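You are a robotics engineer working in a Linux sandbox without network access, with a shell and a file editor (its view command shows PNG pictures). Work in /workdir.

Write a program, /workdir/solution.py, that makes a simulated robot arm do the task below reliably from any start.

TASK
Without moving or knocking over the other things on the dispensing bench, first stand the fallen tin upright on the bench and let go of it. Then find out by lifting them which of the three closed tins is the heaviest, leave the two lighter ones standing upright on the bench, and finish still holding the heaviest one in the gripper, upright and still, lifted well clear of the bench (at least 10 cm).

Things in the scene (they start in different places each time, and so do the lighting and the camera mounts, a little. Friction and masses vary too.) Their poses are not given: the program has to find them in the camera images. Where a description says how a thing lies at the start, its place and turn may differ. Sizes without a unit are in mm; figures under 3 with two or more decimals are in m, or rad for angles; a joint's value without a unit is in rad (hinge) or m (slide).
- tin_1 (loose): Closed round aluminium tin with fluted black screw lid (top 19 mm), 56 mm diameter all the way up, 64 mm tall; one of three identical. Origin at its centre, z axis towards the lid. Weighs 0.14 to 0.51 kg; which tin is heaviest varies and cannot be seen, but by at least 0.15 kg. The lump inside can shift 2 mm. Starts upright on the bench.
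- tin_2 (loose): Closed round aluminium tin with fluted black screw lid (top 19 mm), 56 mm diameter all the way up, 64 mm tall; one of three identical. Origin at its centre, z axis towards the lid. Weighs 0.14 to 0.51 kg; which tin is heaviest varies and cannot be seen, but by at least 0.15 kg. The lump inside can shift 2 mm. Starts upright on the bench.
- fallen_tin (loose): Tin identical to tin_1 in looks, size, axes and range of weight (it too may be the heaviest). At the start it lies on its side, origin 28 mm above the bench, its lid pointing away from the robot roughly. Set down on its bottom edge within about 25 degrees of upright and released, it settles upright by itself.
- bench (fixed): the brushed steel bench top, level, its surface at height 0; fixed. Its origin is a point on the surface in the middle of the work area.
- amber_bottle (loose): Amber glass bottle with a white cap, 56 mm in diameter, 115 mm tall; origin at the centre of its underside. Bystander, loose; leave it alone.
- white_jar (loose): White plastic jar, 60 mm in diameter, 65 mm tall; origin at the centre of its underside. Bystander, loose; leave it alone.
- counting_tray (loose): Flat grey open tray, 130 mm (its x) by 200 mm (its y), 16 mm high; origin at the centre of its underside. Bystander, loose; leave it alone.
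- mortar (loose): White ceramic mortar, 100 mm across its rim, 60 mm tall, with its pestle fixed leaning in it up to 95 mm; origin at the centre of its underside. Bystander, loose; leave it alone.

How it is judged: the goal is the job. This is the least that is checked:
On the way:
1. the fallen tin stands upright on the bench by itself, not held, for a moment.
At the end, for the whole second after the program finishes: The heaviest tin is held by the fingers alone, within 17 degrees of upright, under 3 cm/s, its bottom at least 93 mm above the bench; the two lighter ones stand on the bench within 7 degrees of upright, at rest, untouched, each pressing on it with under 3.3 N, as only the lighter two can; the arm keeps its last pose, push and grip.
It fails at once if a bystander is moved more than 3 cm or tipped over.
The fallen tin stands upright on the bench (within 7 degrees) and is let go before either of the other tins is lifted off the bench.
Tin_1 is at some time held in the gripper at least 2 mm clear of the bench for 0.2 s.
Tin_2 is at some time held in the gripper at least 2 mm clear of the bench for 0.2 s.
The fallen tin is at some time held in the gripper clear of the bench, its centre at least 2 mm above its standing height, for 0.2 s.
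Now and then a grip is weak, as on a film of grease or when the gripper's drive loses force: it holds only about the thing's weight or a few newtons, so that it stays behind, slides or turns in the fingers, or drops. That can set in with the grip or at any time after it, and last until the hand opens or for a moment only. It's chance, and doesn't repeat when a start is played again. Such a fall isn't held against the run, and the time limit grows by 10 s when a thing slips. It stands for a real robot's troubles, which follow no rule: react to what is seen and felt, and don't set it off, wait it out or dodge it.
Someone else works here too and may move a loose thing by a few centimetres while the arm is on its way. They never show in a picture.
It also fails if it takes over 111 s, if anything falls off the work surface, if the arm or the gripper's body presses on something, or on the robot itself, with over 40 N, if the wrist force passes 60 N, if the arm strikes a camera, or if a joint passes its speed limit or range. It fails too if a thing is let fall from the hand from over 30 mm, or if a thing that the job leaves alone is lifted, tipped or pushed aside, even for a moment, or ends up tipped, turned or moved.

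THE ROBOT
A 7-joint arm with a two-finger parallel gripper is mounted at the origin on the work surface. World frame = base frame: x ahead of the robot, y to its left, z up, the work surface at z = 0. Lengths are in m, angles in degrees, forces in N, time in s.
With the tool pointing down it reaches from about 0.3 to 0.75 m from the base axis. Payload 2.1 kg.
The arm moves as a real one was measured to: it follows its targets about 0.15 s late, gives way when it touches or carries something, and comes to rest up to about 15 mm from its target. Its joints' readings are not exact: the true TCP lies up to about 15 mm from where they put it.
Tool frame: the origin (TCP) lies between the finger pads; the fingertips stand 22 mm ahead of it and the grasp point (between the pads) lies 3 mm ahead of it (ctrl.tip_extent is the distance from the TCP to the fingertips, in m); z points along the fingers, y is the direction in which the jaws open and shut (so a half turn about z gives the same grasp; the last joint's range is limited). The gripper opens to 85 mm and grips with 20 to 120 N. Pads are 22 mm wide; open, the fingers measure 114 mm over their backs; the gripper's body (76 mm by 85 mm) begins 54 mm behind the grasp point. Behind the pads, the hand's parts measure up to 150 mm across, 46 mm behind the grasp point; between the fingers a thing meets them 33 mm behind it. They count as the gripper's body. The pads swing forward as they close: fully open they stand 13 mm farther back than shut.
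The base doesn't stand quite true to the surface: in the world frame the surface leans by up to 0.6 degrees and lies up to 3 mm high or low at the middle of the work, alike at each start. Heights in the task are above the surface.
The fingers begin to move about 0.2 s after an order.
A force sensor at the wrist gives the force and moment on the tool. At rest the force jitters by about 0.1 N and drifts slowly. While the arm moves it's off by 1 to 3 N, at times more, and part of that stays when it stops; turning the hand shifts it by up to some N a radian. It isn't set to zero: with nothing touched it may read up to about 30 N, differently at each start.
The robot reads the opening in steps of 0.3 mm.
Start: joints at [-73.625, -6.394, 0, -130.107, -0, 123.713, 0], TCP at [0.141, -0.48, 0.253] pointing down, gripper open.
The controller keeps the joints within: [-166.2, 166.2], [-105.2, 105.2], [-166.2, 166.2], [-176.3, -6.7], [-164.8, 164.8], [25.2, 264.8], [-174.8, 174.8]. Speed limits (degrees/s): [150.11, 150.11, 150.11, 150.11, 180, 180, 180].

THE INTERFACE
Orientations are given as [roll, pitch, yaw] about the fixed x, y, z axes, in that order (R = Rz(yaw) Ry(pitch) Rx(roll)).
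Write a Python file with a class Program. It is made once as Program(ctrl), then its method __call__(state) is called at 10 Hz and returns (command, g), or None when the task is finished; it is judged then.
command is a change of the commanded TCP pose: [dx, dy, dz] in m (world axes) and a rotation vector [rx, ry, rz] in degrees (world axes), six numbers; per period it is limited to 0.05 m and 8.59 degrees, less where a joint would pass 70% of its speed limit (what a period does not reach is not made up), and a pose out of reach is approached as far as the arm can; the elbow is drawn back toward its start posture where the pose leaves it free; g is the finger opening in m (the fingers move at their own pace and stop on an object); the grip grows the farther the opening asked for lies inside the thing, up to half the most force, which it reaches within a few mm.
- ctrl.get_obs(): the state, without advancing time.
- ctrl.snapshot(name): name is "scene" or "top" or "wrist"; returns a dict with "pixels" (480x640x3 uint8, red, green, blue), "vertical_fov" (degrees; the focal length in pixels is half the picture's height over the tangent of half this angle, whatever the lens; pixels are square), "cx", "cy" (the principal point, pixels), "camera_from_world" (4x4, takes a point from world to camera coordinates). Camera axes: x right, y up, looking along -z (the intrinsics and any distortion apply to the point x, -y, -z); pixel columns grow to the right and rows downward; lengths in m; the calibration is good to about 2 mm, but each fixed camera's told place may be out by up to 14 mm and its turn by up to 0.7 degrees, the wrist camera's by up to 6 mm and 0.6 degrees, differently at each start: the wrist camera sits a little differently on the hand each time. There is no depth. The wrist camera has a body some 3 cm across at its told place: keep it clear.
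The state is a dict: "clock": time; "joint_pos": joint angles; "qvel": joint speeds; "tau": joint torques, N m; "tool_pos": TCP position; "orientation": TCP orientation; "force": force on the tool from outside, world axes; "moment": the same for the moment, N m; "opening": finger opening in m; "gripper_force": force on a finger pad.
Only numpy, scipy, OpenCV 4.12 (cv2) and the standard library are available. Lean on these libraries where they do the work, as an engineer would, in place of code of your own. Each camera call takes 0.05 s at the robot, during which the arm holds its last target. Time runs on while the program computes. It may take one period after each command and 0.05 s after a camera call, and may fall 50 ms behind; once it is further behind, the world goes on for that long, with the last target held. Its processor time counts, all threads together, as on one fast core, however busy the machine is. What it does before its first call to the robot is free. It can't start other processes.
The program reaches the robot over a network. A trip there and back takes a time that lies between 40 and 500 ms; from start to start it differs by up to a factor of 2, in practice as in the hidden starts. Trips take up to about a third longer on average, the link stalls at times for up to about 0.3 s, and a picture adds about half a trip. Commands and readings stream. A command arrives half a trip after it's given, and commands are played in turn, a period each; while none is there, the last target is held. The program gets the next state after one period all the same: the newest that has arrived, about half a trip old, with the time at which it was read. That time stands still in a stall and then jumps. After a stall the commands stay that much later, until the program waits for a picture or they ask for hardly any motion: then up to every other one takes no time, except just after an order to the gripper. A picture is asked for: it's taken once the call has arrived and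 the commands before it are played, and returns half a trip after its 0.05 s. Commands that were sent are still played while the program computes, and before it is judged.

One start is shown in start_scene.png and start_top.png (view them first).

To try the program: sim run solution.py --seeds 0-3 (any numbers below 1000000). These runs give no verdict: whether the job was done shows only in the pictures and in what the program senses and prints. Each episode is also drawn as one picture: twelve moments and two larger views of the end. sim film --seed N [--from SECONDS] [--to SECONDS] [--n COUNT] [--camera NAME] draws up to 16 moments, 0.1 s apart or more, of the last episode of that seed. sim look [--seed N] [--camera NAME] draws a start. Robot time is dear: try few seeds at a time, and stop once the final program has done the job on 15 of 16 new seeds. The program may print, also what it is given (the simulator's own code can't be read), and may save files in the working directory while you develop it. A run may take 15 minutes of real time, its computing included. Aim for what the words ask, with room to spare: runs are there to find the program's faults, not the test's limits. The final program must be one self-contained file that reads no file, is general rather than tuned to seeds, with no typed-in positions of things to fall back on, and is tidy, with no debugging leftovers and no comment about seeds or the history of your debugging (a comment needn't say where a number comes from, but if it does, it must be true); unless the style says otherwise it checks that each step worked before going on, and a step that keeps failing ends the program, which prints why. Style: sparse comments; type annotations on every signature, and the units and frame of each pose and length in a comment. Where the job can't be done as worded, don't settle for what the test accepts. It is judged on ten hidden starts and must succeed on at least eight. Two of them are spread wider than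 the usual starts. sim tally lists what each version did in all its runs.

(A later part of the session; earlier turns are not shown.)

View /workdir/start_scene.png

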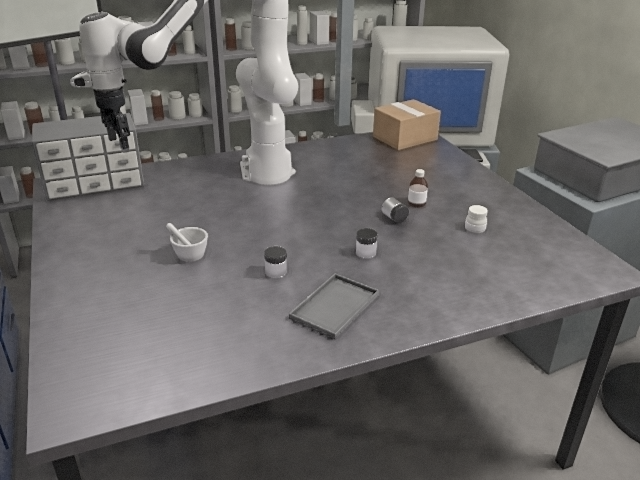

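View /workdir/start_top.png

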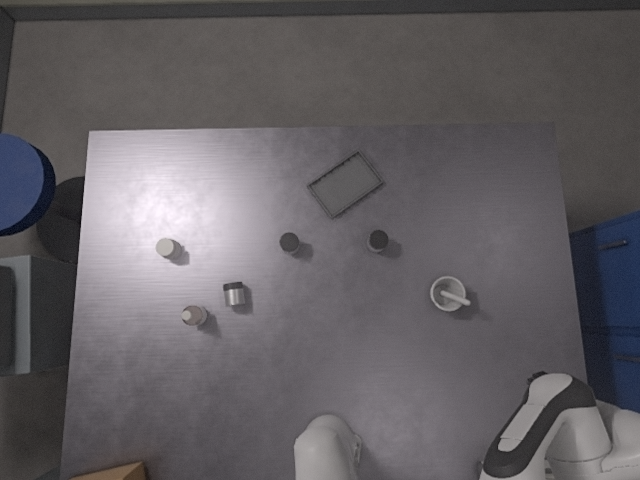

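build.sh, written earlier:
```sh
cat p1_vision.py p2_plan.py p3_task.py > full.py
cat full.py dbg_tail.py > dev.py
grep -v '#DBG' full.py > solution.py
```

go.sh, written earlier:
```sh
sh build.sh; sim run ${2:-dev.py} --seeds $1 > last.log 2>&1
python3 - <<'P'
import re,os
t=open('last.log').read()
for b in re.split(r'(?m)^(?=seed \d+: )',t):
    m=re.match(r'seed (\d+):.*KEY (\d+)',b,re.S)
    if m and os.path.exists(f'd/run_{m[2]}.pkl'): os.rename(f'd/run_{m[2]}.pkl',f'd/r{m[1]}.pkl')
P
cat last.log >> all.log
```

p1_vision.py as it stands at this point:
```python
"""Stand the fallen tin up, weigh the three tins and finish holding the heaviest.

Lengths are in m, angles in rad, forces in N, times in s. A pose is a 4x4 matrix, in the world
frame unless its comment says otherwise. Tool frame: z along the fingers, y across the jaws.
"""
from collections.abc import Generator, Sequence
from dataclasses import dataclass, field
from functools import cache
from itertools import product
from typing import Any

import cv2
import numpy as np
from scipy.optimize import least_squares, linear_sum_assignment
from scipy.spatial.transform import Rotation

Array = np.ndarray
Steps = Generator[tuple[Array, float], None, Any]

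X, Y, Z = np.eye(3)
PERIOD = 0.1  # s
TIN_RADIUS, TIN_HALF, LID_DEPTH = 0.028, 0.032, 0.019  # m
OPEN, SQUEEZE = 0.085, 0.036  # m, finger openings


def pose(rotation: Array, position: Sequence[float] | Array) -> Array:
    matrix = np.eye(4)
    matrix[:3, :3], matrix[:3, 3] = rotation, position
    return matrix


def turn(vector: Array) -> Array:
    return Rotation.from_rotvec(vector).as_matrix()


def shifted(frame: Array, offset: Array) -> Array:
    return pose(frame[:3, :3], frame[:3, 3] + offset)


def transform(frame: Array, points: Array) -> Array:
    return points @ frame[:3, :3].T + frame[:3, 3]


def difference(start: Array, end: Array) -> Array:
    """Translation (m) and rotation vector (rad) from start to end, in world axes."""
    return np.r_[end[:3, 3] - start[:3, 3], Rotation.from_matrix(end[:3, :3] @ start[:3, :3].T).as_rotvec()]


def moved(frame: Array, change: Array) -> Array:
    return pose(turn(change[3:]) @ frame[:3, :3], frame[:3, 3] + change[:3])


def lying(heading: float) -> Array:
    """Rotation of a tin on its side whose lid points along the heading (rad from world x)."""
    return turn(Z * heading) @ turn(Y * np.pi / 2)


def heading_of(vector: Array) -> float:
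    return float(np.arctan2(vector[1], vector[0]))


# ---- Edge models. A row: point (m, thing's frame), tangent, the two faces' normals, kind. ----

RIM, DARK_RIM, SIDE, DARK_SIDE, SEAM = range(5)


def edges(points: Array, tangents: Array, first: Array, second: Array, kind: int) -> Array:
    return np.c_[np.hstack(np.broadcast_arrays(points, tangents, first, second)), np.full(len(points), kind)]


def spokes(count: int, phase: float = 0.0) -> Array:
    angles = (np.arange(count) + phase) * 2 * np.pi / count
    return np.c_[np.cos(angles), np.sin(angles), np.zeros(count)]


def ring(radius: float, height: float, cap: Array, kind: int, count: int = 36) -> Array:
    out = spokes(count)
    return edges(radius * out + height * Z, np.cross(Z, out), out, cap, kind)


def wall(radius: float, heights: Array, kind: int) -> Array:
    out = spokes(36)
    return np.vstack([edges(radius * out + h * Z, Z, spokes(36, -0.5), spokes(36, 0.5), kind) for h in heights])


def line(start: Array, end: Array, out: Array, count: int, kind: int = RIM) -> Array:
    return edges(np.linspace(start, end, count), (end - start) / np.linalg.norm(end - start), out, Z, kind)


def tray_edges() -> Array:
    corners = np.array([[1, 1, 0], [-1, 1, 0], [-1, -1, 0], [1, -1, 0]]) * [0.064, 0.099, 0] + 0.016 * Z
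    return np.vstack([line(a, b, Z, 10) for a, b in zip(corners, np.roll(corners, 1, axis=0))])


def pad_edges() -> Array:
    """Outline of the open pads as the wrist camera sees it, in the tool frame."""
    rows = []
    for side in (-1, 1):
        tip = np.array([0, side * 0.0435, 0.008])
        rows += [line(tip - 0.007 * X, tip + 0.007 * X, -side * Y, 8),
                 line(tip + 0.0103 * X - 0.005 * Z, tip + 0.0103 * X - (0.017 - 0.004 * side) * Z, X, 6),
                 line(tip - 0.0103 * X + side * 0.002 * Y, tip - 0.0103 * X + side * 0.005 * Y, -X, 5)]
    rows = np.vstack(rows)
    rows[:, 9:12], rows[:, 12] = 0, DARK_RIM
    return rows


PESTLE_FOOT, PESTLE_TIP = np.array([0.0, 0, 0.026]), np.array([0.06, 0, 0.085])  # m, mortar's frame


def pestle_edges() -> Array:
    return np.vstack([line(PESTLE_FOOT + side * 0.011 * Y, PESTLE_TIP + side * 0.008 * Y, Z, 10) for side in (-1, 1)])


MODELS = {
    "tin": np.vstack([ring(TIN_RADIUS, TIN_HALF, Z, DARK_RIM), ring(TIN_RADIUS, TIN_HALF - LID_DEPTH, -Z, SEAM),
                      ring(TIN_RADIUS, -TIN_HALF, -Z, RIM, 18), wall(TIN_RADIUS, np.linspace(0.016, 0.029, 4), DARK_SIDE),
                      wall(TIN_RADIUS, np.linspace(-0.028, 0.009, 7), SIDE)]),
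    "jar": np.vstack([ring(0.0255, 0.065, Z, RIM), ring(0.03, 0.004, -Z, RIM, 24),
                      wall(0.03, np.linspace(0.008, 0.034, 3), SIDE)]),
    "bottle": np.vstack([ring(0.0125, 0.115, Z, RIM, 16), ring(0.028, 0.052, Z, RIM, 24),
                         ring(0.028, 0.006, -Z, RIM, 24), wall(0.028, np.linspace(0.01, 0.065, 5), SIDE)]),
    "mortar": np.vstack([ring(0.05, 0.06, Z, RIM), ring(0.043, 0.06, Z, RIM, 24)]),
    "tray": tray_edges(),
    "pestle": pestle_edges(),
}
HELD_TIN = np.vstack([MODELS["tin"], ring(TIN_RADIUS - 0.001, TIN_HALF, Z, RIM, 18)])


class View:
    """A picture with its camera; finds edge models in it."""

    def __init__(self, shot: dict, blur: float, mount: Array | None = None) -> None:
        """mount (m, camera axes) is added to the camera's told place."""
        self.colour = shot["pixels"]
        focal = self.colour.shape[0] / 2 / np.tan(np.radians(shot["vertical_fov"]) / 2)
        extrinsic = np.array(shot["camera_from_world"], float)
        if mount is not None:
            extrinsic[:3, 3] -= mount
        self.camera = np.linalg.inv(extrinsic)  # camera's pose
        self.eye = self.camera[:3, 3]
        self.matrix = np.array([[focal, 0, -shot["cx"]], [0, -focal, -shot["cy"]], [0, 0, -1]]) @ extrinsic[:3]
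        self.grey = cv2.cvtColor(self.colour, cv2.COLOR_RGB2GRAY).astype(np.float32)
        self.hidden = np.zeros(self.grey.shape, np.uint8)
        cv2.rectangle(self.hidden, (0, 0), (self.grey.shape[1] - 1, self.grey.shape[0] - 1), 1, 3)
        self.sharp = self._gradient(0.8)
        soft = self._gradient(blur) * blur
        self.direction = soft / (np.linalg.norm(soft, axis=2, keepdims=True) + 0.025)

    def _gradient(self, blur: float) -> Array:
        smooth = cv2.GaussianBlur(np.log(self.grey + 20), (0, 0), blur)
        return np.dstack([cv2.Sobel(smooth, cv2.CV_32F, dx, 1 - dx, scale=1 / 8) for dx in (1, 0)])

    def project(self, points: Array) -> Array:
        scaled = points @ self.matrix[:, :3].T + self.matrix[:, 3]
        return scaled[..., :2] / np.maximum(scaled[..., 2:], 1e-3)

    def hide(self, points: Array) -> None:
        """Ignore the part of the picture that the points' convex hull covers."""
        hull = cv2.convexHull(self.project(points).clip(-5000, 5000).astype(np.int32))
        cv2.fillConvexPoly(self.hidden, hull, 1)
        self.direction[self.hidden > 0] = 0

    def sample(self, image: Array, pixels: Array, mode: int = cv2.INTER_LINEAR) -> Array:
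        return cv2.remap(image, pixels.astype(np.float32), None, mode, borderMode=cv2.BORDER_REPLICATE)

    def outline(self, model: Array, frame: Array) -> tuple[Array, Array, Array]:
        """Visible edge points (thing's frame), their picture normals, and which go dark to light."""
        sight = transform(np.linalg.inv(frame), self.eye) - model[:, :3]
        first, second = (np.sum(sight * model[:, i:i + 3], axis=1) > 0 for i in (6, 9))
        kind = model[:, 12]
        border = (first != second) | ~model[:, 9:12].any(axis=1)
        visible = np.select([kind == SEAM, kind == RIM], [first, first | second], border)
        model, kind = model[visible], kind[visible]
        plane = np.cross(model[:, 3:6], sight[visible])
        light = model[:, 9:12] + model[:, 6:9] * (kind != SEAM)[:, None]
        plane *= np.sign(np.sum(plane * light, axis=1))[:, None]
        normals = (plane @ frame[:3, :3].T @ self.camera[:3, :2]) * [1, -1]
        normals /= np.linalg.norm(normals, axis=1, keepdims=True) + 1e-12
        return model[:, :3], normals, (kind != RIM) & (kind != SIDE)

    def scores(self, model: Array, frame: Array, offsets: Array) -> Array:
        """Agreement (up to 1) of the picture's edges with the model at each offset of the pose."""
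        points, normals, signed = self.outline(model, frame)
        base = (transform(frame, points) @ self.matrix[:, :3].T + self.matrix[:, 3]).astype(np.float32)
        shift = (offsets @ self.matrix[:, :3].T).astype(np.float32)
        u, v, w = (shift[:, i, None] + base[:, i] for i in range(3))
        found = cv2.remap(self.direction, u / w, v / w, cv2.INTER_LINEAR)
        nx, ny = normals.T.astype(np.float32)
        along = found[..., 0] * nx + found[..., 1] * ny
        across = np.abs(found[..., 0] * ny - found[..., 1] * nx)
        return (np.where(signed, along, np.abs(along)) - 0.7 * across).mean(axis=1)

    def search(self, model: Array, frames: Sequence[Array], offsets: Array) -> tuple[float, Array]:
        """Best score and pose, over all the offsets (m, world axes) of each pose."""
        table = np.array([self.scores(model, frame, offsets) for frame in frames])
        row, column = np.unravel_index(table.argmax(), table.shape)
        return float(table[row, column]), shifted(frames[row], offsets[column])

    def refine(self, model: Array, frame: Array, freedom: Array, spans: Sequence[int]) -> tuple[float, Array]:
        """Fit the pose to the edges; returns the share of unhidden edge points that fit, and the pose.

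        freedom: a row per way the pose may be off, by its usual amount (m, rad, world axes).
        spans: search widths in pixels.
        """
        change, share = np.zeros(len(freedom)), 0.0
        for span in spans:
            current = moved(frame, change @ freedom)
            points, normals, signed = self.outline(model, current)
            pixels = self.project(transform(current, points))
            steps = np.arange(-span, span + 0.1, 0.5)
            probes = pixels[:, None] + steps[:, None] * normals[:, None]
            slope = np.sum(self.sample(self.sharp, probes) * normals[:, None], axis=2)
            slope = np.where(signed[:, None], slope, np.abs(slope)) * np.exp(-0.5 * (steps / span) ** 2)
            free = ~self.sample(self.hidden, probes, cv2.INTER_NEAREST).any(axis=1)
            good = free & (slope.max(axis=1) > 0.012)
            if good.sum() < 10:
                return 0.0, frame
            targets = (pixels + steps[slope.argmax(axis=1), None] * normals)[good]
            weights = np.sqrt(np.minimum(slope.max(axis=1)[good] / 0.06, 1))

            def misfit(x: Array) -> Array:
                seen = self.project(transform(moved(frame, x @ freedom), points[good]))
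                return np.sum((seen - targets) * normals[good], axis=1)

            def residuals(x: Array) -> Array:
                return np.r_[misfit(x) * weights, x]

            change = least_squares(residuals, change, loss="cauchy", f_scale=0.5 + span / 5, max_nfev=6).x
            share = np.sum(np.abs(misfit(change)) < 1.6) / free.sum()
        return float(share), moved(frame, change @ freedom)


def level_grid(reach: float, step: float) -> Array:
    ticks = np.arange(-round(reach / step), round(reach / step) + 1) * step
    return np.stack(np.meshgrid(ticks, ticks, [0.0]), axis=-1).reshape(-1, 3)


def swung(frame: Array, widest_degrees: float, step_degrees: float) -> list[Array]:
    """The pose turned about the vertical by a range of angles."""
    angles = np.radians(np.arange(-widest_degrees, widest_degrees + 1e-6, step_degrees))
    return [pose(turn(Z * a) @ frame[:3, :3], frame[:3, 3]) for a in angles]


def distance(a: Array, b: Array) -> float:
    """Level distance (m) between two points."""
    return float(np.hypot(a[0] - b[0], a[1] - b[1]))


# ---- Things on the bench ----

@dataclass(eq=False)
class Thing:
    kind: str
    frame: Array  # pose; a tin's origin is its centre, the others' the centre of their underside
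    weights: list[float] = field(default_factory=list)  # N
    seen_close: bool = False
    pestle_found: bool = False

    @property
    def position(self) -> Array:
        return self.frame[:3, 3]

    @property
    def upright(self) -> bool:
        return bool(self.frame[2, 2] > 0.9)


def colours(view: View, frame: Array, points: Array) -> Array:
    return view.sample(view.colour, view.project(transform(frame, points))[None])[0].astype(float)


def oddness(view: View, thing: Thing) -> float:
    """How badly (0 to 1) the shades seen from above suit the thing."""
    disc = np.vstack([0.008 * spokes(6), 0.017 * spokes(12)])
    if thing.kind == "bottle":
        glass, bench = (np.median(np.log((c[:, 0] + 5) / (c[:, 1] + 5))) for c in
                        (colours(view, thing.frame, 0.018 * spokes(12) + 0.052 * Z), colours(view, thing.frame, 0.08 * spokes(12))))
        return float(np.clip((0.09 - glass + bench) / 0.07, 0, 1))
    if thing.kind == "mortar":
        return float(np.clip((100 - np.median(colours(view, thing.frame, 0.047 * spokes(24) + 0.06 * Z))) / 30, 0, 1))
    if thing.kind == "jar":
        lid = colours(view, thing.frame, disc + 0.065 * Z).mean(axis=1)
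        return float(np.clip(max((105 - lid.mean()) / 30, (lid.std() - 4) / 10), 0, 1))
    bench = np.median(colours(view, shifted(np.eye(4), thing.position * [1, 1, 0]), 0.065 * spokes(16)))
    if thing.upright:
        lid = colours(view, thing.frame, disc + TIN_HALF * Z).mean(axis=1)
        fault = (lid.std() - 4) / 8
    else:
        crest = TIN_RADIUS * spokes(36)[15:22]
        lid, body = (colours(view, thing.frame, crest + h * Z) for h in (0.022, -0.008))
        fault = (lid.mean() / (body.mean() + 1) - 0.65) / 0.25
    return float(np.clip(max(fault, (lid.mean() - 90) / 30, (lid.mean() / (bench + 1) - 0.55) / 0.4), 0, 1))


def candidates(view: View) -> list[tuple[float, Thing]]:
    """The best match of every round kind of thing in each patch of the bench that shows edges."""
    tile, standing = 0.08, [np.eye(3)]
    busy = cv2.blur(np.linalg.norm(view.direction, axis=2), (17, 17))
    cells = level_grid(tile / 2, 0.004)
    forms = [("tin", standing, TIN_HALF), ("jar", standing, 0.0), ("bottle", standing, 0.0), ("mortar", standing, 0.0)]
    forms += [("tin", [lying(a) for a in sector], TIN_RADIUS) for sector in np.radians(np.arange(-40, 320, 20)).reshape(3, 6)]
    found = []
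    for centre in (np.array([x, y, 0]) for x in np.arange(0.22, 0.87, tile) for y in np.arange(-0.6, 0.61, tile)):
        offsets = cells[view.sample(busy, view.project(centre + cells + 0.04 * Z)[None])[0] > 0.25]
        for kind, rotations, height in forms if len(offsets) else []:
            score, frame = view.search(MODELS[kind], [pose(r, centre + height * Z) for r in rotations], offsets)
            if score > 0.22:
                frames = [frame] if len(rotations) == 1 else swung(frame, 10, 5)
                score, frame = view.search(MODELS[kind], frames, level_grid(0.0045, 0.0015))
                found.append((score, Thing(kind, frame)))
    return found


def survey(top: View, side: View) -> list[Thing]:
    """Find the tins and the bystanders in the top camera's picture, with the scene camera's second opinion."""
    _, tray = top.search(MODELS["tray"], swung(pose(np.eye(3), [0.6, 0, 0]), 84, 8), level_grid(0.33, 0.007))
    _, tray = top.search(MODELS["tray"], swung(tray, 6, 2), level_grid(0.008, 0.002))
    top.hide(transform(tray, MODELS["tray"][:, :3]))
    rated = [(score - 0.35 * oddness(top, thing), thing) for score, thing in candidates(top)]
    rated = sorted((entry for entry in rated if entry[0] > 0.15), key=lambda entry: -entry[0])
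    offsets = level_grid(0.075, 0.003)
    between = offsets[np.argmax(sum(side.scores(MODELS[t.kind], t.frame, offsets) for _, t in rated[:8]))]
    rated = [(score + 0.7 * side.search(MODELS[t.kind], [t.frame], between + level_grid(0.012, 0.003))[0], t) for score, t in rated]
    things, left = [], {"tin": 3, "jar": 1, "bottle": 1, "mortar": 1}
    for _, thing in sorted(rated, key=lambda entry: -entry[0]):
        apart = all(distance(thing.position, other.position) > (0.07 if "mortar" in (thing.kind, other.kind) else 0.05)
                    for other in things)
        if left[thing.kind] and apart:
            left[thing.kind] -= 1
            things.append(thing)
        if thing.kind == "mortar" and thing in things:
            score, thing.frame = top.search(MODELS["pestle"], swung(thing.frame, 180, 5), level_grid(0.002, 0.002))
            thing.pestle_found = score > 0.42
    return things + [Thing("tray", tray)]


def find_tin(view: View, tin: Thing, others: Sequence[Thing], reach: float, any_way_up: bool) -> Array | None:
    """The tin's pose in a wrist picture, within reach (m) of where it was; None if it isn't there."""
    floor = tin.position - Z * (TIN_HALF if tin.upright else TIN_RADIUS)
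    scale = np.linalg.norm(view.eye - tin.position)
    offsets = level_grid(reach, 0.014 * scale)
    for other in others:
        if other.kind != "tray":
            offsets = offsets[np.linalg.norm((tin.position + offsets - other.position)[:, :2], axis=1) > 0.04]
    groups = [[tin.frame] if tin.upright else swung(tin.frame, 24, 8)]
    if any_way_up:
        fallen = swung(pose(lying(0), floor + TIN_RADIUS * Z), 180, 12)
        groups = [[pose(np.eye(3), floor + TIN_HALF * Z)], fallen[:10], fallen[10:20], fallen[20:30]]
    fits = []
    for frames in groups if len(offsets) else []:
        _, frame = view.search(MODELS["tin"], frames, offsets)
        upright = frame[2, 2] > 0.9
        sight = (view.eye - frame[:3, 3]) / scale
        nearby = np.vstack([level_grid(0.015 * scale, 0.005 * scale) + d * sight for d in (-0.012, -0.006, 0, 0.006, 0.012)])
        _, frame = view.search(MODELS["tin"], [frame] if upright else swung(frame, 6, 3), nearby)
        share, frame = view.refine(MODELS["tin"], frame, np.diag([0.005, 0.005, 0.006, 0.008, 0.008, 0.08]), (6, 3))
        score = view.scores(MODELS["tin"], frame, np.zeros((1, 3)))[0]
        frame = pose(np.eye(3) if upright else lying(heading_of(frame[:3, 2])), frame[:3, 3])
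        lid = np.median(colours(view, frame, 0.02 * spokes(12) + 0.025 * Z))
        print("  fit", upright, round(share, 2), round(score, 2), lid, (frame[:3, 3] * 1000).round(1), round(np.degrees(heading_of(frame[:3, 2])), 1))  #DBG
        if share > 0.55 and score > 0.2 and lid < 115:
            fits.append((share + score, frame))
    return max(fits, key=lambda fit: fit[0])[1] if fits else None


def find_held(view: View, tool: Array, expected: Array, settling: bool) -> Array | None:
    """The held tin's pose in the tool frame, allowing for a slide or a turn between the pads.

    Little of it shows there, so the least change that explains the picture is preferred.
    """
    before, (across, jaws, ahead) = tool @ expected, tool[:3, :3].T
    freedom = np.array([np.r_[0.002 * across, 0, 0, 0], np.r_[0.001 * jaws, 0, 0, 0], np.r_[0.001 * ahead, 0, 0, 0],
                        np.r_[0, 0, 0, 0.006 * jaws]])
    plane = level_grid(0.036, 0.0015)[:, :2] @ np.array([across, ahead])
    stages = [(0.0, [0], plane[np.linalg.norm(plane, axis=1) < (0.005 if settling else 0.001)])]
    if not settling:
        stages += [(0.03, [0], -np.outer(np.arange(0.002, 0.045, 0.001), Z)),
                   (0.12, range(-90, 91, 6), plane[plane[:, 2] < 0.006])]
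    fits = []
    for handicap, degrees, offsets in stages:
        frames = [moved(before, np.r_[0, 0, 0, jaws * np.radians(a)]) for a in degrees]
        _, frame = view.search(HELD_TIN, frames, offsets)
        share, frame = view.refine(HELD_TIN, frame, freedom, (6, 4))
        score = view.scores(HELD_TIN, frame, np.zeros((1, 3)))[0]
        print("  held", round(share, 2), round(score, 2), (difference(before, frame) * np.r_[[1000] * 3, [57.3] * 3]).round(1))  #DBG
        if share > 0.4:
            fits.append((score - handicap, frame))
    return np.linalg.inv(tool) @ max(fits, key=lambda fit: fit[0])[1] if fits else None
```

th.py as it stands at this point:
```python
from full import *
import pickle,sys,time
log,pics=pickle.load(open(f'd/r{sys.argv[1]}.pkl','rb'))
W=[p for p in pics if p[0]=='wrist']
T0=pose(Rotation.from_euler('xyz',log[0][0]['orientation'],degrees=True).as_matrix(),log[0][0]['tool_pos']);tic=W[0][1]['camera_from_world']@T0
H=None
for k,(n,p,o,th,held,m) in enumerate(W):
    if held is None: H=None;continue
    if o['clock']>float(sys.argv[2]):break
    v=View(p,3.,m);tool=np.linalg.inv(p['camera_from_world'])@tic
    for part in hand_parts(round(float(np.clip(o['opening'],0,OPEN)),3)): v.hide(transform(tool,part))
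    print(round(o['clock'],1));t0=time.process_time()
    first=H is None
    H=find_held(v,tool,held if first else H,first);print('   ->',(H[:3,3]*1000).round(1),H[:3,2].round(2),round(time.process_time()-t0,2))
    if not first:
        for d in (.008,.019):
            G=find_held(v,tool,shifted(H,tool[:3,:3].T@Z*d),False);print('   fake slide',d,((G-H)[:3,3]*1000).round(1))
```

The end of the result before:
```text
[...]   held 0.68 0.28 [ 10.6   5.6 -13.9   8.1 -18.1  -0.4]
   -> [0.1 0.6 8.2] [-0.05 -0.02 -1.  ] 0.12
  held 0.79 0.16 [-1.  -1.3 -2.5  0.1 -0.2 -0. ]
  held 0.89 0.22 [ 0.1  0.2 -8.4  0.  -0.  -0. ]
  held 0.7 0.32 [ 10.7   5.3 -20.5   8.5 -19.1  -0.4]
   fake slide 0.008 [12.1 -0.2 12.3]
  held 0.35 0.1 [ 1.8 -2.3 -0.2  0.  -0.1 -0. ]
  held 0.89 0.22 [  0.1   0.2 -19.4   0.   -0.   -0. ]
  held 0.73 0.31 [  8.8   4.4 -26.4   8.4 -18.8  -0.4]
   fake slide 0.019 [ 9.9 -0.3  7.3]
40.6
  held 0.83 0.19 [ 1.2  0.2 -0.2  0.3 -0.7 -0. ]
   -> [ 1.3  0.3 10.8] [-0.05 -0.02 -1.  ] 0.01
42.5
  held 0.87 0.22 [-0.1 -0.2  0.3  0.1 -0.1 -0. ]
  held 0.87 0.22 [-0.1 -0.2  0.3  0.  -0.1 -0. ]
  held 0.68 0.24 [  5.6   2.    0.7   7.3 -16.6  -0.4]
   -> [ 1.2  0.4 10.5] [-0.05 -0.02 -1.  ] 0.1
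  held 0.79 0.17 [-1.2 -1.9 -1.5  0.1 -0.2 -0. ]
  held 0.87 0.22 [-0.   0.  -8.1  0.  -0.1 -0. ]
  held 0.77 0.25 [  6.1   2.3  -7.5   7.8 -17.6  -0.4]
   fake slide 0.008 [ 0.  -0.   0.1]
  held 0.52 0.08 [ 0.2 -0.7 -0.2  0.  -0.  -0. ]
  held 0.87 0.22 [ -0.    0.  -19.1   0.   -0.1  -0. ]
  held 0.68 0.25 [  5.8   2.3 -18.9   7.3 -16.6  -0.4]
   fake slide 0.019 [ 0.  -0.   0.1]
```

```bash
cd /workdir; python3 - <<'E'
def sub(s,a,b,n=1):
    assert s.count(a)>=1,a
    return s.replace(a,b)
s=open('p1_vision.py').read()
s=sub(s,'''offsets: Array) -> Array:
        """Agreement (up to 1) of the picture's edges with the model at each offset of the pose."""''','''offsets: Array, count: int = 0) -> Array:
        """Agreement of the picture's edges with the model at each offset, per visible point or per count points."""''')
s=sub(s,"- 0.7 * across).mean(axis=1)","- 0.7 * across).sum(axis=1) / (count or len(points))")
s=sub(s,"frames: Sequence[Array], offsets: Array) ->","frames: Sequence[Array], offsets: Array, count: int = 0) ->")
s=sub(s,"self.scores(model, frame, offsets) for","self.scores(model, frame, offsets, count) for")
s=sub(s,"view.search(HELD_TIN, frames, offsets)","view.search(HELD_TIN, frames, offsets, 90)")
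s=sub(s,"view.scores(HELD_TIN, frame, np.zeros((1, 3)))","view.scores(HELD_TIN, frame, np.zeros((1, 3)), 90)")
s=sub(s,"(0.03, [0]","(0.02, [0]");s=sub(s,"(0.12, range","(0.07, range")
open('p1_vision.py','w').write(s)
E
sh build.sh; python3 th.py 1 60 | grep -v held; sh go.sh 1; cat last.log
```

```text
12.0
   -> [ 0.4  0.2 10.2] [ 0.76 -0.02 -0.64] 0.01
13.0
   -> [ 0.3  0.2 10.1] [ 0.76 -0.02 -0.65] 0.11
   fake slide 0.008 [-5.8  2.7 -6.6]
   fake slide 0.019 [-0.3  0.  -1.3]
15.9
   -> [-0.4  0.2  9.1] [ 0.75 -0.02 -0.66] 0.08
   fake slide 0.008 [-0.1 -0.  -0.2]
   fake slide 0.019 [-0.1 -0.  -0.2]
26.8
   -> [0.3 0.2 8.8] [-0.05 -0.02 -1.  ] 0.01
28.7
   -> [0.1 0.5 8.5] [-0.05 -0.02 -1.  ] 0.09
   fake slide 0.008 [ 0.1 -0.   0.3]
   fake slide 0.019 [ 0.1 -0.   0.3]
29.5
   -> [0.1 0.6 8.2] [-0.05 -0.02 -1.  ] 0.1
   fake slide 0.008 [12.1 -0.2 12.3]
   fake slide 0.019 [ 9.9 -0.3  7.3]
40.6
   -> [ 1.3  0.3 10.8] [-0.05 -0.02 -1.  ] 0.01
42.5
   -> [ 1.2  0.4 10.5] [-0.05 -0.02 -1.  ] 0.09
   fake slide 0.008 [ 0.  -0.   0.1]
   fake slide 0.019 [ 0.  -0.   0.1]
43.2
   -> [ 1.1  0.5 10.2] [-0.05 -0.02 -1.  ] 0.08
   fake slide 0.008 [0.  0.  0.2]
   fake slide 0.019 [0.  0.  0.2]
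53.9
   -> [ 1.9  0.2 10.2] [-0.01 -0.01 -1.  ] 0.01
55.9
   -> [ 1.8  0.4 10.1] [-0.01 -0.01 -1.  ] 0.07
   fake slide 0.008 [-0.1  0.2 -0.4]
   fake slide 0.019 [-0.1  0.2 -0.4]
56.6
   -> [1.8 0.4 9.8] [-0.01 -0.01 -1.  ] 0.08
   fake slide 0.008 [-0.1  0.1 -0.2]
   fake slide 0.019 [-0.1  0.1 -0.2]
seed 1: stopped at 111.01 s: out of time (111.01 s, 3.24 s of it while the program computed)
  peaks (forces smoothed over 0.04 s; joint_speed as a share of its limit): {'wrist_N': 10.7, 'joint_speed': 0.59}
  printed:
      fit True 0.53 0.14 73.0 [462.4 292.2  43.2] 0.0
      fit False 0.3 0.26 51.0 [507.  313.9  29.6] -161.9
      fit False 0.8 0.47 55.0 [450.7 295.2  34.2] 24.1
      fit False 0.67 0.28 113.0 [454.2 297.8  -8.4] 109.5
      nb bottle 0.35 0.68 [ 6.  13.  -0.1]
      grasp [ 24. -40.] 0.085 0.056 0.0503 True
      fit False 0.88 0.53 45.0 [451.  293.3  33. ] 22.2
      fit False 0.66 0.39 37.0 [448.4 294.8  31.2] 23.6
      miss [ 2.   4.6 -7.5]
      held 0.81 0.28 [ 1.3  1.1  2.1  1.  -2.3  0. ]
      held 0.86 0.28 [-0.   0.  -0.1  0.1 -0.1  0. ]
      held 0.93 0.3 [-0.1  0.1 -0.4  0.  -0.   0. ]
      held 0.81 0.27 [ 0.   0.1 -0.2  0.1 -0.1  0. ]
     14.1 s: standing the fallen tin up
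      place [0.439 0.307 0.041] [35. 47.]
      held 0.96 0.2 [-0.8 -0.6  0.7 -0.2  0.2  0. ]
      held 0.9 0.29 [-0.3 -0.2  0.1 -0.4  0.6  0. ]
      held 0.76 0.28 [ 6.   3.7 -1.   0.1 -0.1 -0. ]
      touch 1.5 12 0.5 [  40.   36.   -6. -151.   -3.  235.    4.]
      fit True 0.92 0.74 67.0 [453.6 301.6  37.1] 0.0
      fit False 0.18 0.25 62.0 [483.6 317.5  46.4] -149.7
      fit False 0.35 0.25 62.0 [453.1 309.5  20.4] 4.8
      fit False 0.38 0.26 65.0 [461.8 301.4  14.6] 73.4
      nb bottle 0.43 0.84 [-1.8  0.2  0.7]
      grasp [34.  0.] 0.085 0.056 0.0916 False
      fit True 0.88 0.65 46.5 [451.3 303.2  38.3] 0.0
      fit True 0.87 0.5 35.5 [450.  303.9  39.2] 0.0
      miss [-0.4  0.1 -2.6]
      held 0.68 0.18 [ 0.9  0.7 -0.5  0.1 -0.2 -0. ]
      held 0.83 0.21 [ 0.2 -0.3  0.4  0.1 -0.2 -0. ]
      held 0.77 0.21 [ 0.2 -0.4  0.6  0.1 -0.2 -0. ]
      held 0.51 0.21 [  7.3   3.5 -21.   -0.    0.    0. ]
     31.8 s: tin 3 weighs 0.49 kg
      touch 0.0 10 0.1 [  34.   22.   -0. -127.    1.  146.   -1.]
      fit True 0.8 0.67 53.0 [452.2 301.4  37.2] 0.0
      fit False 0.45 0.24 80.0 [457.2 302.3  26.7] -109.4
      fit False 0.38 0.33 51.0 [449.2 309.4  31. ] 12.9
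      fit False 0.4 0.28 53.0 [457.2 304.1  21.8] 70.1
      fit True 1.0 0.81 61.0 [516.7  -0.9  39.5] 0.0
      fit False 0.24 0.23 60.0 [529.2  35.6  39. ] -112.1
      fit False 0.31 0.25 57.0 [515.1   5.6  17.7] 3.1
      fit False 0.26 0.19 61.0 [515.1  -6.7  40.6] 85.4
      grasp [30.  0.] 0.085 0.056 0.0622 False
      fit True 0.86 0.65 47.0 [516.9   3.1  37.7] 0.0
      fit True 0.75 0.48 37.0 [515.4   4.7  38.3] 0.0
      miss [-1.6  1.3 -1.2]
      held 0.65 0.19 [ 0.6 -0.1  0.4  0.1 -0.2 -0. ]
      held 0.68 0.21 [ 0.  -0.4  0.6  0.1 -0.1  0. ]
      held 0.71 0.21 [ 0.1 -0.4  0.6  0.  -0.1  0. ]
      held 0.72 0.28 [  6.2   3.4   0.3  10.1 -17.8   0.1]
     45.8 s: tin 1 weighs 0.27 kg
      touch 0.6 11 0.6 [   1.   18.   -1. -135.    2.  152.  -31.]
      fit True 0.78 0.7 57.0 [514.8   2.6  36.9] 0.0
      fit False 0.23 0.34 56.0 [529.7  28.6  54.5] -122.5
      fit False 0.47 0.31 55.0 [518.1   3.9  26.7] 53.5
      fit False 0.26 0.33 56.5 [511.9  -6.4  46.2] 68.4
      fit True 1.0 0.83 66.0 [ 438.9 -335.2   39.6] 0.0
      fit False 0.3 0.22 70.0 [ 444.  -331.5   57.7] -148.2
      fit False 0.21 0.26 64.0 [ 432.9 -333.4   41.3] 12.1
      fit False 0.21 0.25 65.0 [ 439.1 -340.    39.6] 76.2
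      nb mortar 0.68 0.93 [-15.2 -20.9   0.4]
      grasp [23.  0.] 0.085 0.056 0.0364 False
      fit True 0.88 0.7 57.0 [ 439.1 -331.7   37.4] 0.0
      fit True 0.73 0.5 49.5 [ 439.8 -330.5   37.7] 0.0
      miss [ 1.5  0.  -2. ]
      held 0.7 0.16 [ 0.7 -0.1  0.6  0.  -0.  -0. ]
      held 0.77 0.18 [-0.1 -0.3  0.5 -0.   0.  -0. ]
      held 0.77 0.18 [-0.1 -0.4  0.5 -0.   0.1 -0. ]
      held 0.78 0.27 [  6.9   3.3  -0.4   8.1 -19.2   0.1]
     60.0 s: the tin slipped as it was lifted
      held 0.72 0.26 [ 0.8 -0.1  0.6  0.9 -2.2  0. ]
      held 0.76 0.26 [ 0.9  0.1  0.1  0.9 -2.1  0. ]
      held 0.76 0.28 [ 0.7  0.3 -0.3  0.5 -1.2  0. ]
      touch -8.4 18 23.4 [ -37.   22.   -0. -127.    3.  149.  -63.]
      fit True 0.98 0.78 67.0 [ 437.1 -334.    38.3] 0.0
      fit False 0.32 0.23 69.0 [ 442.3 -329.7   50.3] -147.6
      fit False 0.3 0.27 66.0 [ 436.4 -333.8   21.3] 48.8
      fit False 0.23 0.26 67.0 [ 444.  -336.2   28.7] 97.7
      nb mortar 0.66 0.87 [-0.8 -0.1  1.5]
      grasp [23.  0.] 0.085 0.056 0.037 False
      fit True 0.85 0.69 58.0 [ 438.2 -331.1   37.2] 0.0
      fit True 0.88 0.5 48.5 [ 438.9 -329.7   37.7] 0.0
      miss [ 2.1  0.4 -1.9]
      held 0.8 0.16 [ 0.4  0.2  0.3  0.  -0.1  0. ]
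      held 0.73 0.17 [-0.2 -0.2  0.5 -0.   0.1 -0. ]
      held 0.7 0.17 [-0.2 -0.3  0.6 -0.1  0.1 -0. ]
      held 0.5 0.2 [  1.7   1.5  -2.8 -18.2  44.3  -1.5]
     73.2 s: tin 2 weighs 0.18 kg
      touch 0.3 12 0.2 [ -37.   22.   -0. -128.   -0.  150.  -59.]
      fit True 0.88 0.71 65.0 [ 437.8 -331.    37.7] 0.0
      fit False 0.41 0.3 98.0 [ 443.1 -328.3   24.4] -149.7
      fit False 0.47 0.29 61.5 [ 442.  -327.    23.6] 32.8
      fit False 0.31 0.32 62.5 [ 434.3 -341.1   49.4] 56.1
      nb mortar 0.51 0.93 [1.3 3.3 1.5]
      fit True 0.98 0.73 64.5 [452.9 300.2  36.4] 0.0
      fit False 0.13 0.26 63.0 [483.1 315.7  48.1] -149.1
      fit False 0.3 0.28 61.0 [451.  304.8  23.5] 9.8
      fit False 0.38 0.27 64.0 [461.2 299.2  17. ] 77.3
      grasp [24.  0.] 0.085 0.056 0.0895 False
      fit True 0.77 0.62 54.0 [450.8 301.6  38.2] 0.0
      fit True 0.92 0.46 41.0 [449.1 302.7  38.6] 0.0
      miss [-1.4  1.6 -1.8]
      held 0.81 0.17 [ 0.8  0.5  0.5  0.5 -1.   0. ]
      held 0.87 0.2 [-0.2 -0.4  0.7 -0.   0.  -0. ]
      held 0.84 0.2 [-0.1 -0.4  0.4 -0.   0.  -0. ]
      held 0.71 0.31 [ 13.3   6.1 -20.4   8.4 -18.2   0.5]
     88.1 s: the tin slipped as it was lifted
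      held 0.78 0.34 [ 0.6  0.5 -0.1  0.4 -0.8  0. ]
      held 0.61 0.34 [ 0.2  0.6 -1.6 -0.   0.  -0. ]
      held 0.78 0.34 [ 0.6  0.5 -0.1  0.4 -0.8  0. ]
      touch -28.1 19 21.5 [  33.   21.    1. -128.   -4.  148.   13.]
      fit True 1.0 0.82 73.0 [450.9 295.   39. ] 0.0
      fit False 0.14 0.24 68.0 [484.8 301.2  54.6] -171.7
      fit False 0.31 0.24 66.0 [446.3 298.   39. ] -11.7
      fit False 0.33 0.28 66.5 [489.1 283.   22.2] 159.2
      grasp [23.  0.] 0.085 0.056 0.0951 False
      fit True 0.92 0.63 54.0 [448.7 298.5  38.6] 0.0
      fit True 0.89 0.51 40.0 [447.9 299.4  38.9] 0.0
      miss [-1.5 -1.5 -2.2]
      held 0.84 0.19 [ 0.9  0.5  0.4  0.4 -0.8  0. ]
      held 0.83 0.22 [-0.1 -0.2  0.3  0.  -0.   0. ]
      held 0.84 0.22 [-0.1 -0.2  0.3  0.  -0.   0. ]
      held 0.64 0.32 [ 12.4   5.7 -18.5   8.1 -17.7   0.5]
    101.5 s: the tin slipped as it was lifted
      held 0.66 0.31 [-0.6  0.8  0.5  0.3 -0.6  0. ]
      held 0.67 0.37 [ 0.7  1.  -1.   0.5 -1.   0. ]
      held 0.66 0.31 [-0.6  0.8  0.5  0.3 -0.6  0. ]
      touch -27.4 19 21.1 [  34.   21.    0. -129.   -3.  148.   12.]
      fit True 1.0 0.82 70.5 [448.4 292.4  39.2] 0.0
      fit False 0.15 0.2 68.0 [477.2 320.1  35.6] -139.4
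      fit False 0.27 0.29 66.0 [444.2 294.5  32.2] 9.4
      fit False 0.24 0.29 66.0 [487.3 279.5   6. ] 153.7
      grasp [23.  0.] 0.085 0.056 0.0986 False
    KEY 206155
      fit True 0.95 0.62 52.0 [446.3 295.8  38.7] 0.0
seed 1 drawn, picture: /workdir/pics/film_51_1.png
1 run
```

```bash
cd /workdir; python3 - <<'E'
def sub(s,a,b,n=1):
    assert s.count(a)>=1,a
    return s.replace(a,b)
s=open('p1_vision.py').read()
s=sub(s,"RIM, DARK_RIM, SIDE, DARK_SIDE, SEAM = range(5)","RIM, DARK_RIM, SIDE, DARK_SIDE, SEAM, CREASE = range(6)")
s=sub(s,"ring(TIN_RADIUS - 0.001, TIN_HALF, Z, RIM, 18)","ring(TIN_RADIUS, TIN_HALF, Z, CREASE)")
s=sub(s,"[kind == SEAM, kind == RIM], [first, first | second]","[kind == SEAM, kind == RIM, kind == CREASE], [first, first | second, first & second]")
s=sub(s,"(kind != RIM) & (kind != SIDE)","(kind == DARK_RIM) | (kind == DARK_SIDE) | (kind == SEAM)")
s=sub(s,'''            fits.append((score - handicap, frame))
    return np.linalg.inv(tool) @ max(fits, key=lambda fit: fit[0])[1] if fits else None''','''            fits.append((score - handicap, share, frame))
        if handicap and any(value > 0.12 and part > 0.6 for value, part, _ in fits):
            break
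    return np.linalg.inv(tool) @ max(fits, key=lambda fit: fit[0])[2] if fits else None''')
open('p1_vision.py','w').write(s)
s=open('th.py').read()
s=s.replace("for d in (.008,.019):","for d in (.008,.019,.03):")
s+='''        for a in (-12,25):
            G=find_held(v,tool,moved(H,np.r_[0,0,0,0,np.radians(a),0]),False);print('   fake turn',a,None if G is None else (difference(H,G)*np.r_[[1000]*3,[57.3]*3]).round())
'''
open('th.py','w').write(s)
E
sh build.sh; python3 th.py 1 110 > o.txt; grep -v held o.txt | head -90; head -40 o.txt
```

```text
12.7
   -> [-1.7 -0.4  7.2] [ 0.74  0.   -0.68] 0.01
14.1
   -> [-1.8 -0.3  6.5] [ 0.74  0.   -0.68] 0.01
   fake slide 0.008 [-0.2 -0.1  0.2]
   fake slide 0.019 [ 0.1 -0.1  0.2]
   fake slide 0.03 [ 0.1 -0.1  0.2]
   fake turn -12 [ 0. -0.  0.  0.  0.  0.]
   fake turn 25 [ 0. -0.  0.  0.  1.  0.]
18.8
   -> [-1.9 -0.3  6. ] [ 0.74  0.   -0.67] 0.02
   fake slide 0.008 [-0.  -0.   0.1]
   fake slide 0.019 [-0.  -0.   0.1]
   fake slide 0.03 [-0.  -0.   0.1]
   fake turn -12 [ 0. -0.  2.  0. -2.  0.]
   fake turn 25 [ 0. -0.  1. -0. -1.  0.]
29.8
   -> [ 0.5  0.3 12.6] [-0.04 -0.   -1.  ] 0.01
31.8
   -> [ 0.3  0.7 11.8] [-0.04 -0.   -1.  ] 0.01
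   fake slide 0.008 [-2.   0.6 -7.2]
   fake slide 0.019 [-0.1  0.1 -0.3]
   fake slide 0.03 [-0.1  0.1 -0.3]
   fake turn -12 [  0.  -1.  15.   0. -12.   0.]
   fake turn 25 [ 8.  1. 21. -0. -0.  0.]
43.6
   -> [-0.1 -0.  13.4] [ 0.01 -0.   -1.  ] 0.01
45.8
   -> [-1.2  0.8 10.3] [ 0. -0. -1.] 0.02
   fake slide 0.008 [-0.   0.1 -0.1]
   fake slide 0.019 [-0.   0.1 -0.1]
   fake slide 0.03 [-0.   0.1 -0.1]
   fake turn -12 [ 1. -0. 15. -0. -9. -0.]
   fake turn 25 [ 7. -0.  1.  0. 21.  0.]
58.0
   -> [ 0.9  0.1 12.5] [ 0.02 -0.02 -1.  ] 0.01
60.0
   -> [ 0.5  0.3 12. ] [ 0.02 -0.02 -1.  ] 0.02
   fake slide 0.008 [ 0.   0.1 -0. ]
   fake slide 0.019 [ 0.   0.1 -0. ]
   fake slide 0.03 [ 0.   0.1 -0. ]
   fake turn -12 [ 7.  0. -0.  0. 21.  0.]
   fake turn 25 [ 8.  1. -1.  0. 22.  0.]
60.7
   -> [ 0.4  0.4 11.7] [ 0.02 -0.02 -1.  ] 0.02
   fake slide 0.008 [ 0.1 -0.   0.2]
   fake slide 0.019 [ 0.1 -0.   0.2]
   fake slide 0.03 [ 0.1 -0.   0.2]
   fake turn -12 [  0.  -1.  14.  -0. -11.   0.]
   fake turn 25 [ 8.  0. -0. -0. 23. -0.]
71.2
   -> [ 3.5 -0.2 14.4] [-0.    0.01 -1.  ] 0.01
73.2
   -> [ 2.5 -0.3 13.2] [ 0.    0.01 -1.  ] 0.02
   fake slide 0.008 [-0.3  0.1 -0.7]
   fake slide 0.019 [-0.3  0.1 -0.7]
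   fake slide 0.03 [-0.3  0.1 -0.7]
   fake turn -12 [  2.  -1.  17.  -0. -10.  -0.]
   fake turn 25 [ 6. -1. 19. -0. -4. -0.]
86.1
   -> [-1.1 -0.  10.8] [-0.01  0.03 -1.  ] 0.01
88.1
   -> [-1.   0.1 10.7] [-0.01  0.03 -1.  ] 0.02
   fake slide 0.008 [ 0.  -0.1  0.2]
   fake slide 0.019 [ 0.  -0.1  0.2]
   fake slide 0.03 [ 0.  -0.1  0.2]
   fake turn -12 [ -0.  -1.  13.   0. -12.   0.]
   fake turn 25 [ 4. -2. 16. -0. -3.  0.]
88.9
   -> [-0.9  0.1 10.8] [-0.01  0.03 -1.  ] 0.02
   fake slide 0.008 [-0.  0. -0.]
   fake slide 0.019 [-0.  0. -0.]
   fake slide 0.03 [-0.  0. -0.]
   fake turn -12 [ 3. -1. 17.  0. -6. -0.]
   fake turn 25 [ 4. -2. 17. -0. -5. -0.]
99.3
   -> [-1.9  0.  11.5] [-0.01  0.03 -1.  ] 0.01
101.5
   -> [-2.   0.1 11.3] [-0.01  0.03 -1.  ] 0.01
   fake slide 0.008 [ 0.1 -0.   0.2]
   fake slide 0.019 [ 0.1 -0.   0.2]
   fake slide 0.03 [ 0.1 -0.   0.2]
   fake turn -12 [ 0. -1. 11. -0. -9.  0.]
   fake turn 25 [ 4. -1. 14. -0. -1.  0.]
102.2
   -> [-2.   0.1 11.2] [-0.01  0.03 -1.  ] 0.02
   fake slide 0.008 [-0.   0.   0.1]
   fake slide 0.019 [-0.   0.   0.1]
   fake slide 0.03 [-0.   0.   0.1]
   fake turn -12 [ 0. -1. 12.  0. -9.  0.]
12.7
  held 0.81 0.27 [ 1.3  1.1  2.1  1.  -2.3  0. ]
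   -> [-1.7 -0.4  7.2] [ 0.74  0.   -0.68] 0.01
14.1
  held 0.84 0.23 [ 0.4  0.   0.6  0.  -0.1  0. ]
  held 0.87 0.23 [ 0.3  0.1  0.4  0.  -0.1  0. ]
   -> [-1.8 -0.3  6.5] [ 0.74  0.   -0.68] 0.01
  held 0.88 0.26 [-0.3 -0.1 -8.   0.1 -0.1  0. ]
  held 0.84 0.23 [-0.1  0.1 -8.1  0.  -0.1  0. ]
   fake slide 0.008 [-0.2 -0.1  0.2]
  held 0.52 0.07 [ 1.2  1.4 -1.3  0.  -0.   0. ]
  held 0.87 0.23 [ -0.1   0.1 -19.2   0.   -0.1   0. ]
   fake slide 0.019 [ 0.1 -0.1  0.2]
  held 0.0 -0.02 [0. 0. 0. 0. 0. 0.]
  held 0.87 0.23 [ -0.1   0.1 -30.2   0.   -0.1   0. ]
   fake slide 0.03 [ 0.1 -0.1  0.2]
  held 0.62 0.01 [-0.1 -0.6 -1.6  0.  -0.   0. ]
  held 0.68 0.01 [-0.2 -0.4 -2.1  0.  -0.   0. ]
  held 0.87 0.23 [ -0.    0.   -0.1   4.9 -11.1   0.1]
   fake turn -12 [ 0. -0.  0.  0.  0.  0.]
  held 0.61 0.05 [-0.2 -1.2 -0.8 -0.1  0.2 -0. ]
  held 0.56 0.03 [ -1.3   0.3 -14.3   0.5  -1.1   0. ]
  held 0.84 0.22 [-0.   0.1 -0.2 -9.8 22.  -0.3]
   fake turn 25 [ 0. -0.  0.  0.  1.  0.]
18.8
  held 0.96 0.23 [-0.4 -0.2  0.2 -0.1  0.2  0. ]
  held 1.0 0.22 [-0.2 -0.1 -0.  -0.2  0.3  0. ]
   -> [-1.9 -0.3  6. ] [ 0.74  0.   -0.67] 0.02
  held 0.52 0.05 [-1.  -1.2 -1.  -0.1  0.1  0. ]
  held 0.96 0.23 [-0.   0.  -8.1 -0.1  0.1  0. ]
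   fake slide 0.008 [-0.  -0.   0.1]
  held 0.0 -0.06 [0. 0. 0. 0. 0. 0.]
  held 0.96 0.23 [ -0.    0.  -19.1  -0.1   0.1   0. ]
   fake slide 0.019 [-0.  -0.   0.1]
  held 0.0 -0.0 [0. 0. 0. 0. 0. 0.]
  held 0.96 0.23 [ -0.    0.  -30.1  -0.1   0.1   0. ]
   fake slide 0.03 [-0.  -0.   0.1]
  held 0.6 0.08 [ 1.4  0.5 -0.4  0.  -0.1 -0. ]
  held 0.9 0.23 [ 1.5  1.3 -1.6  5.5 -8.  -0.1]
   fake turn -12 [ 0. -0.  2.  0. -2.  0.]
```

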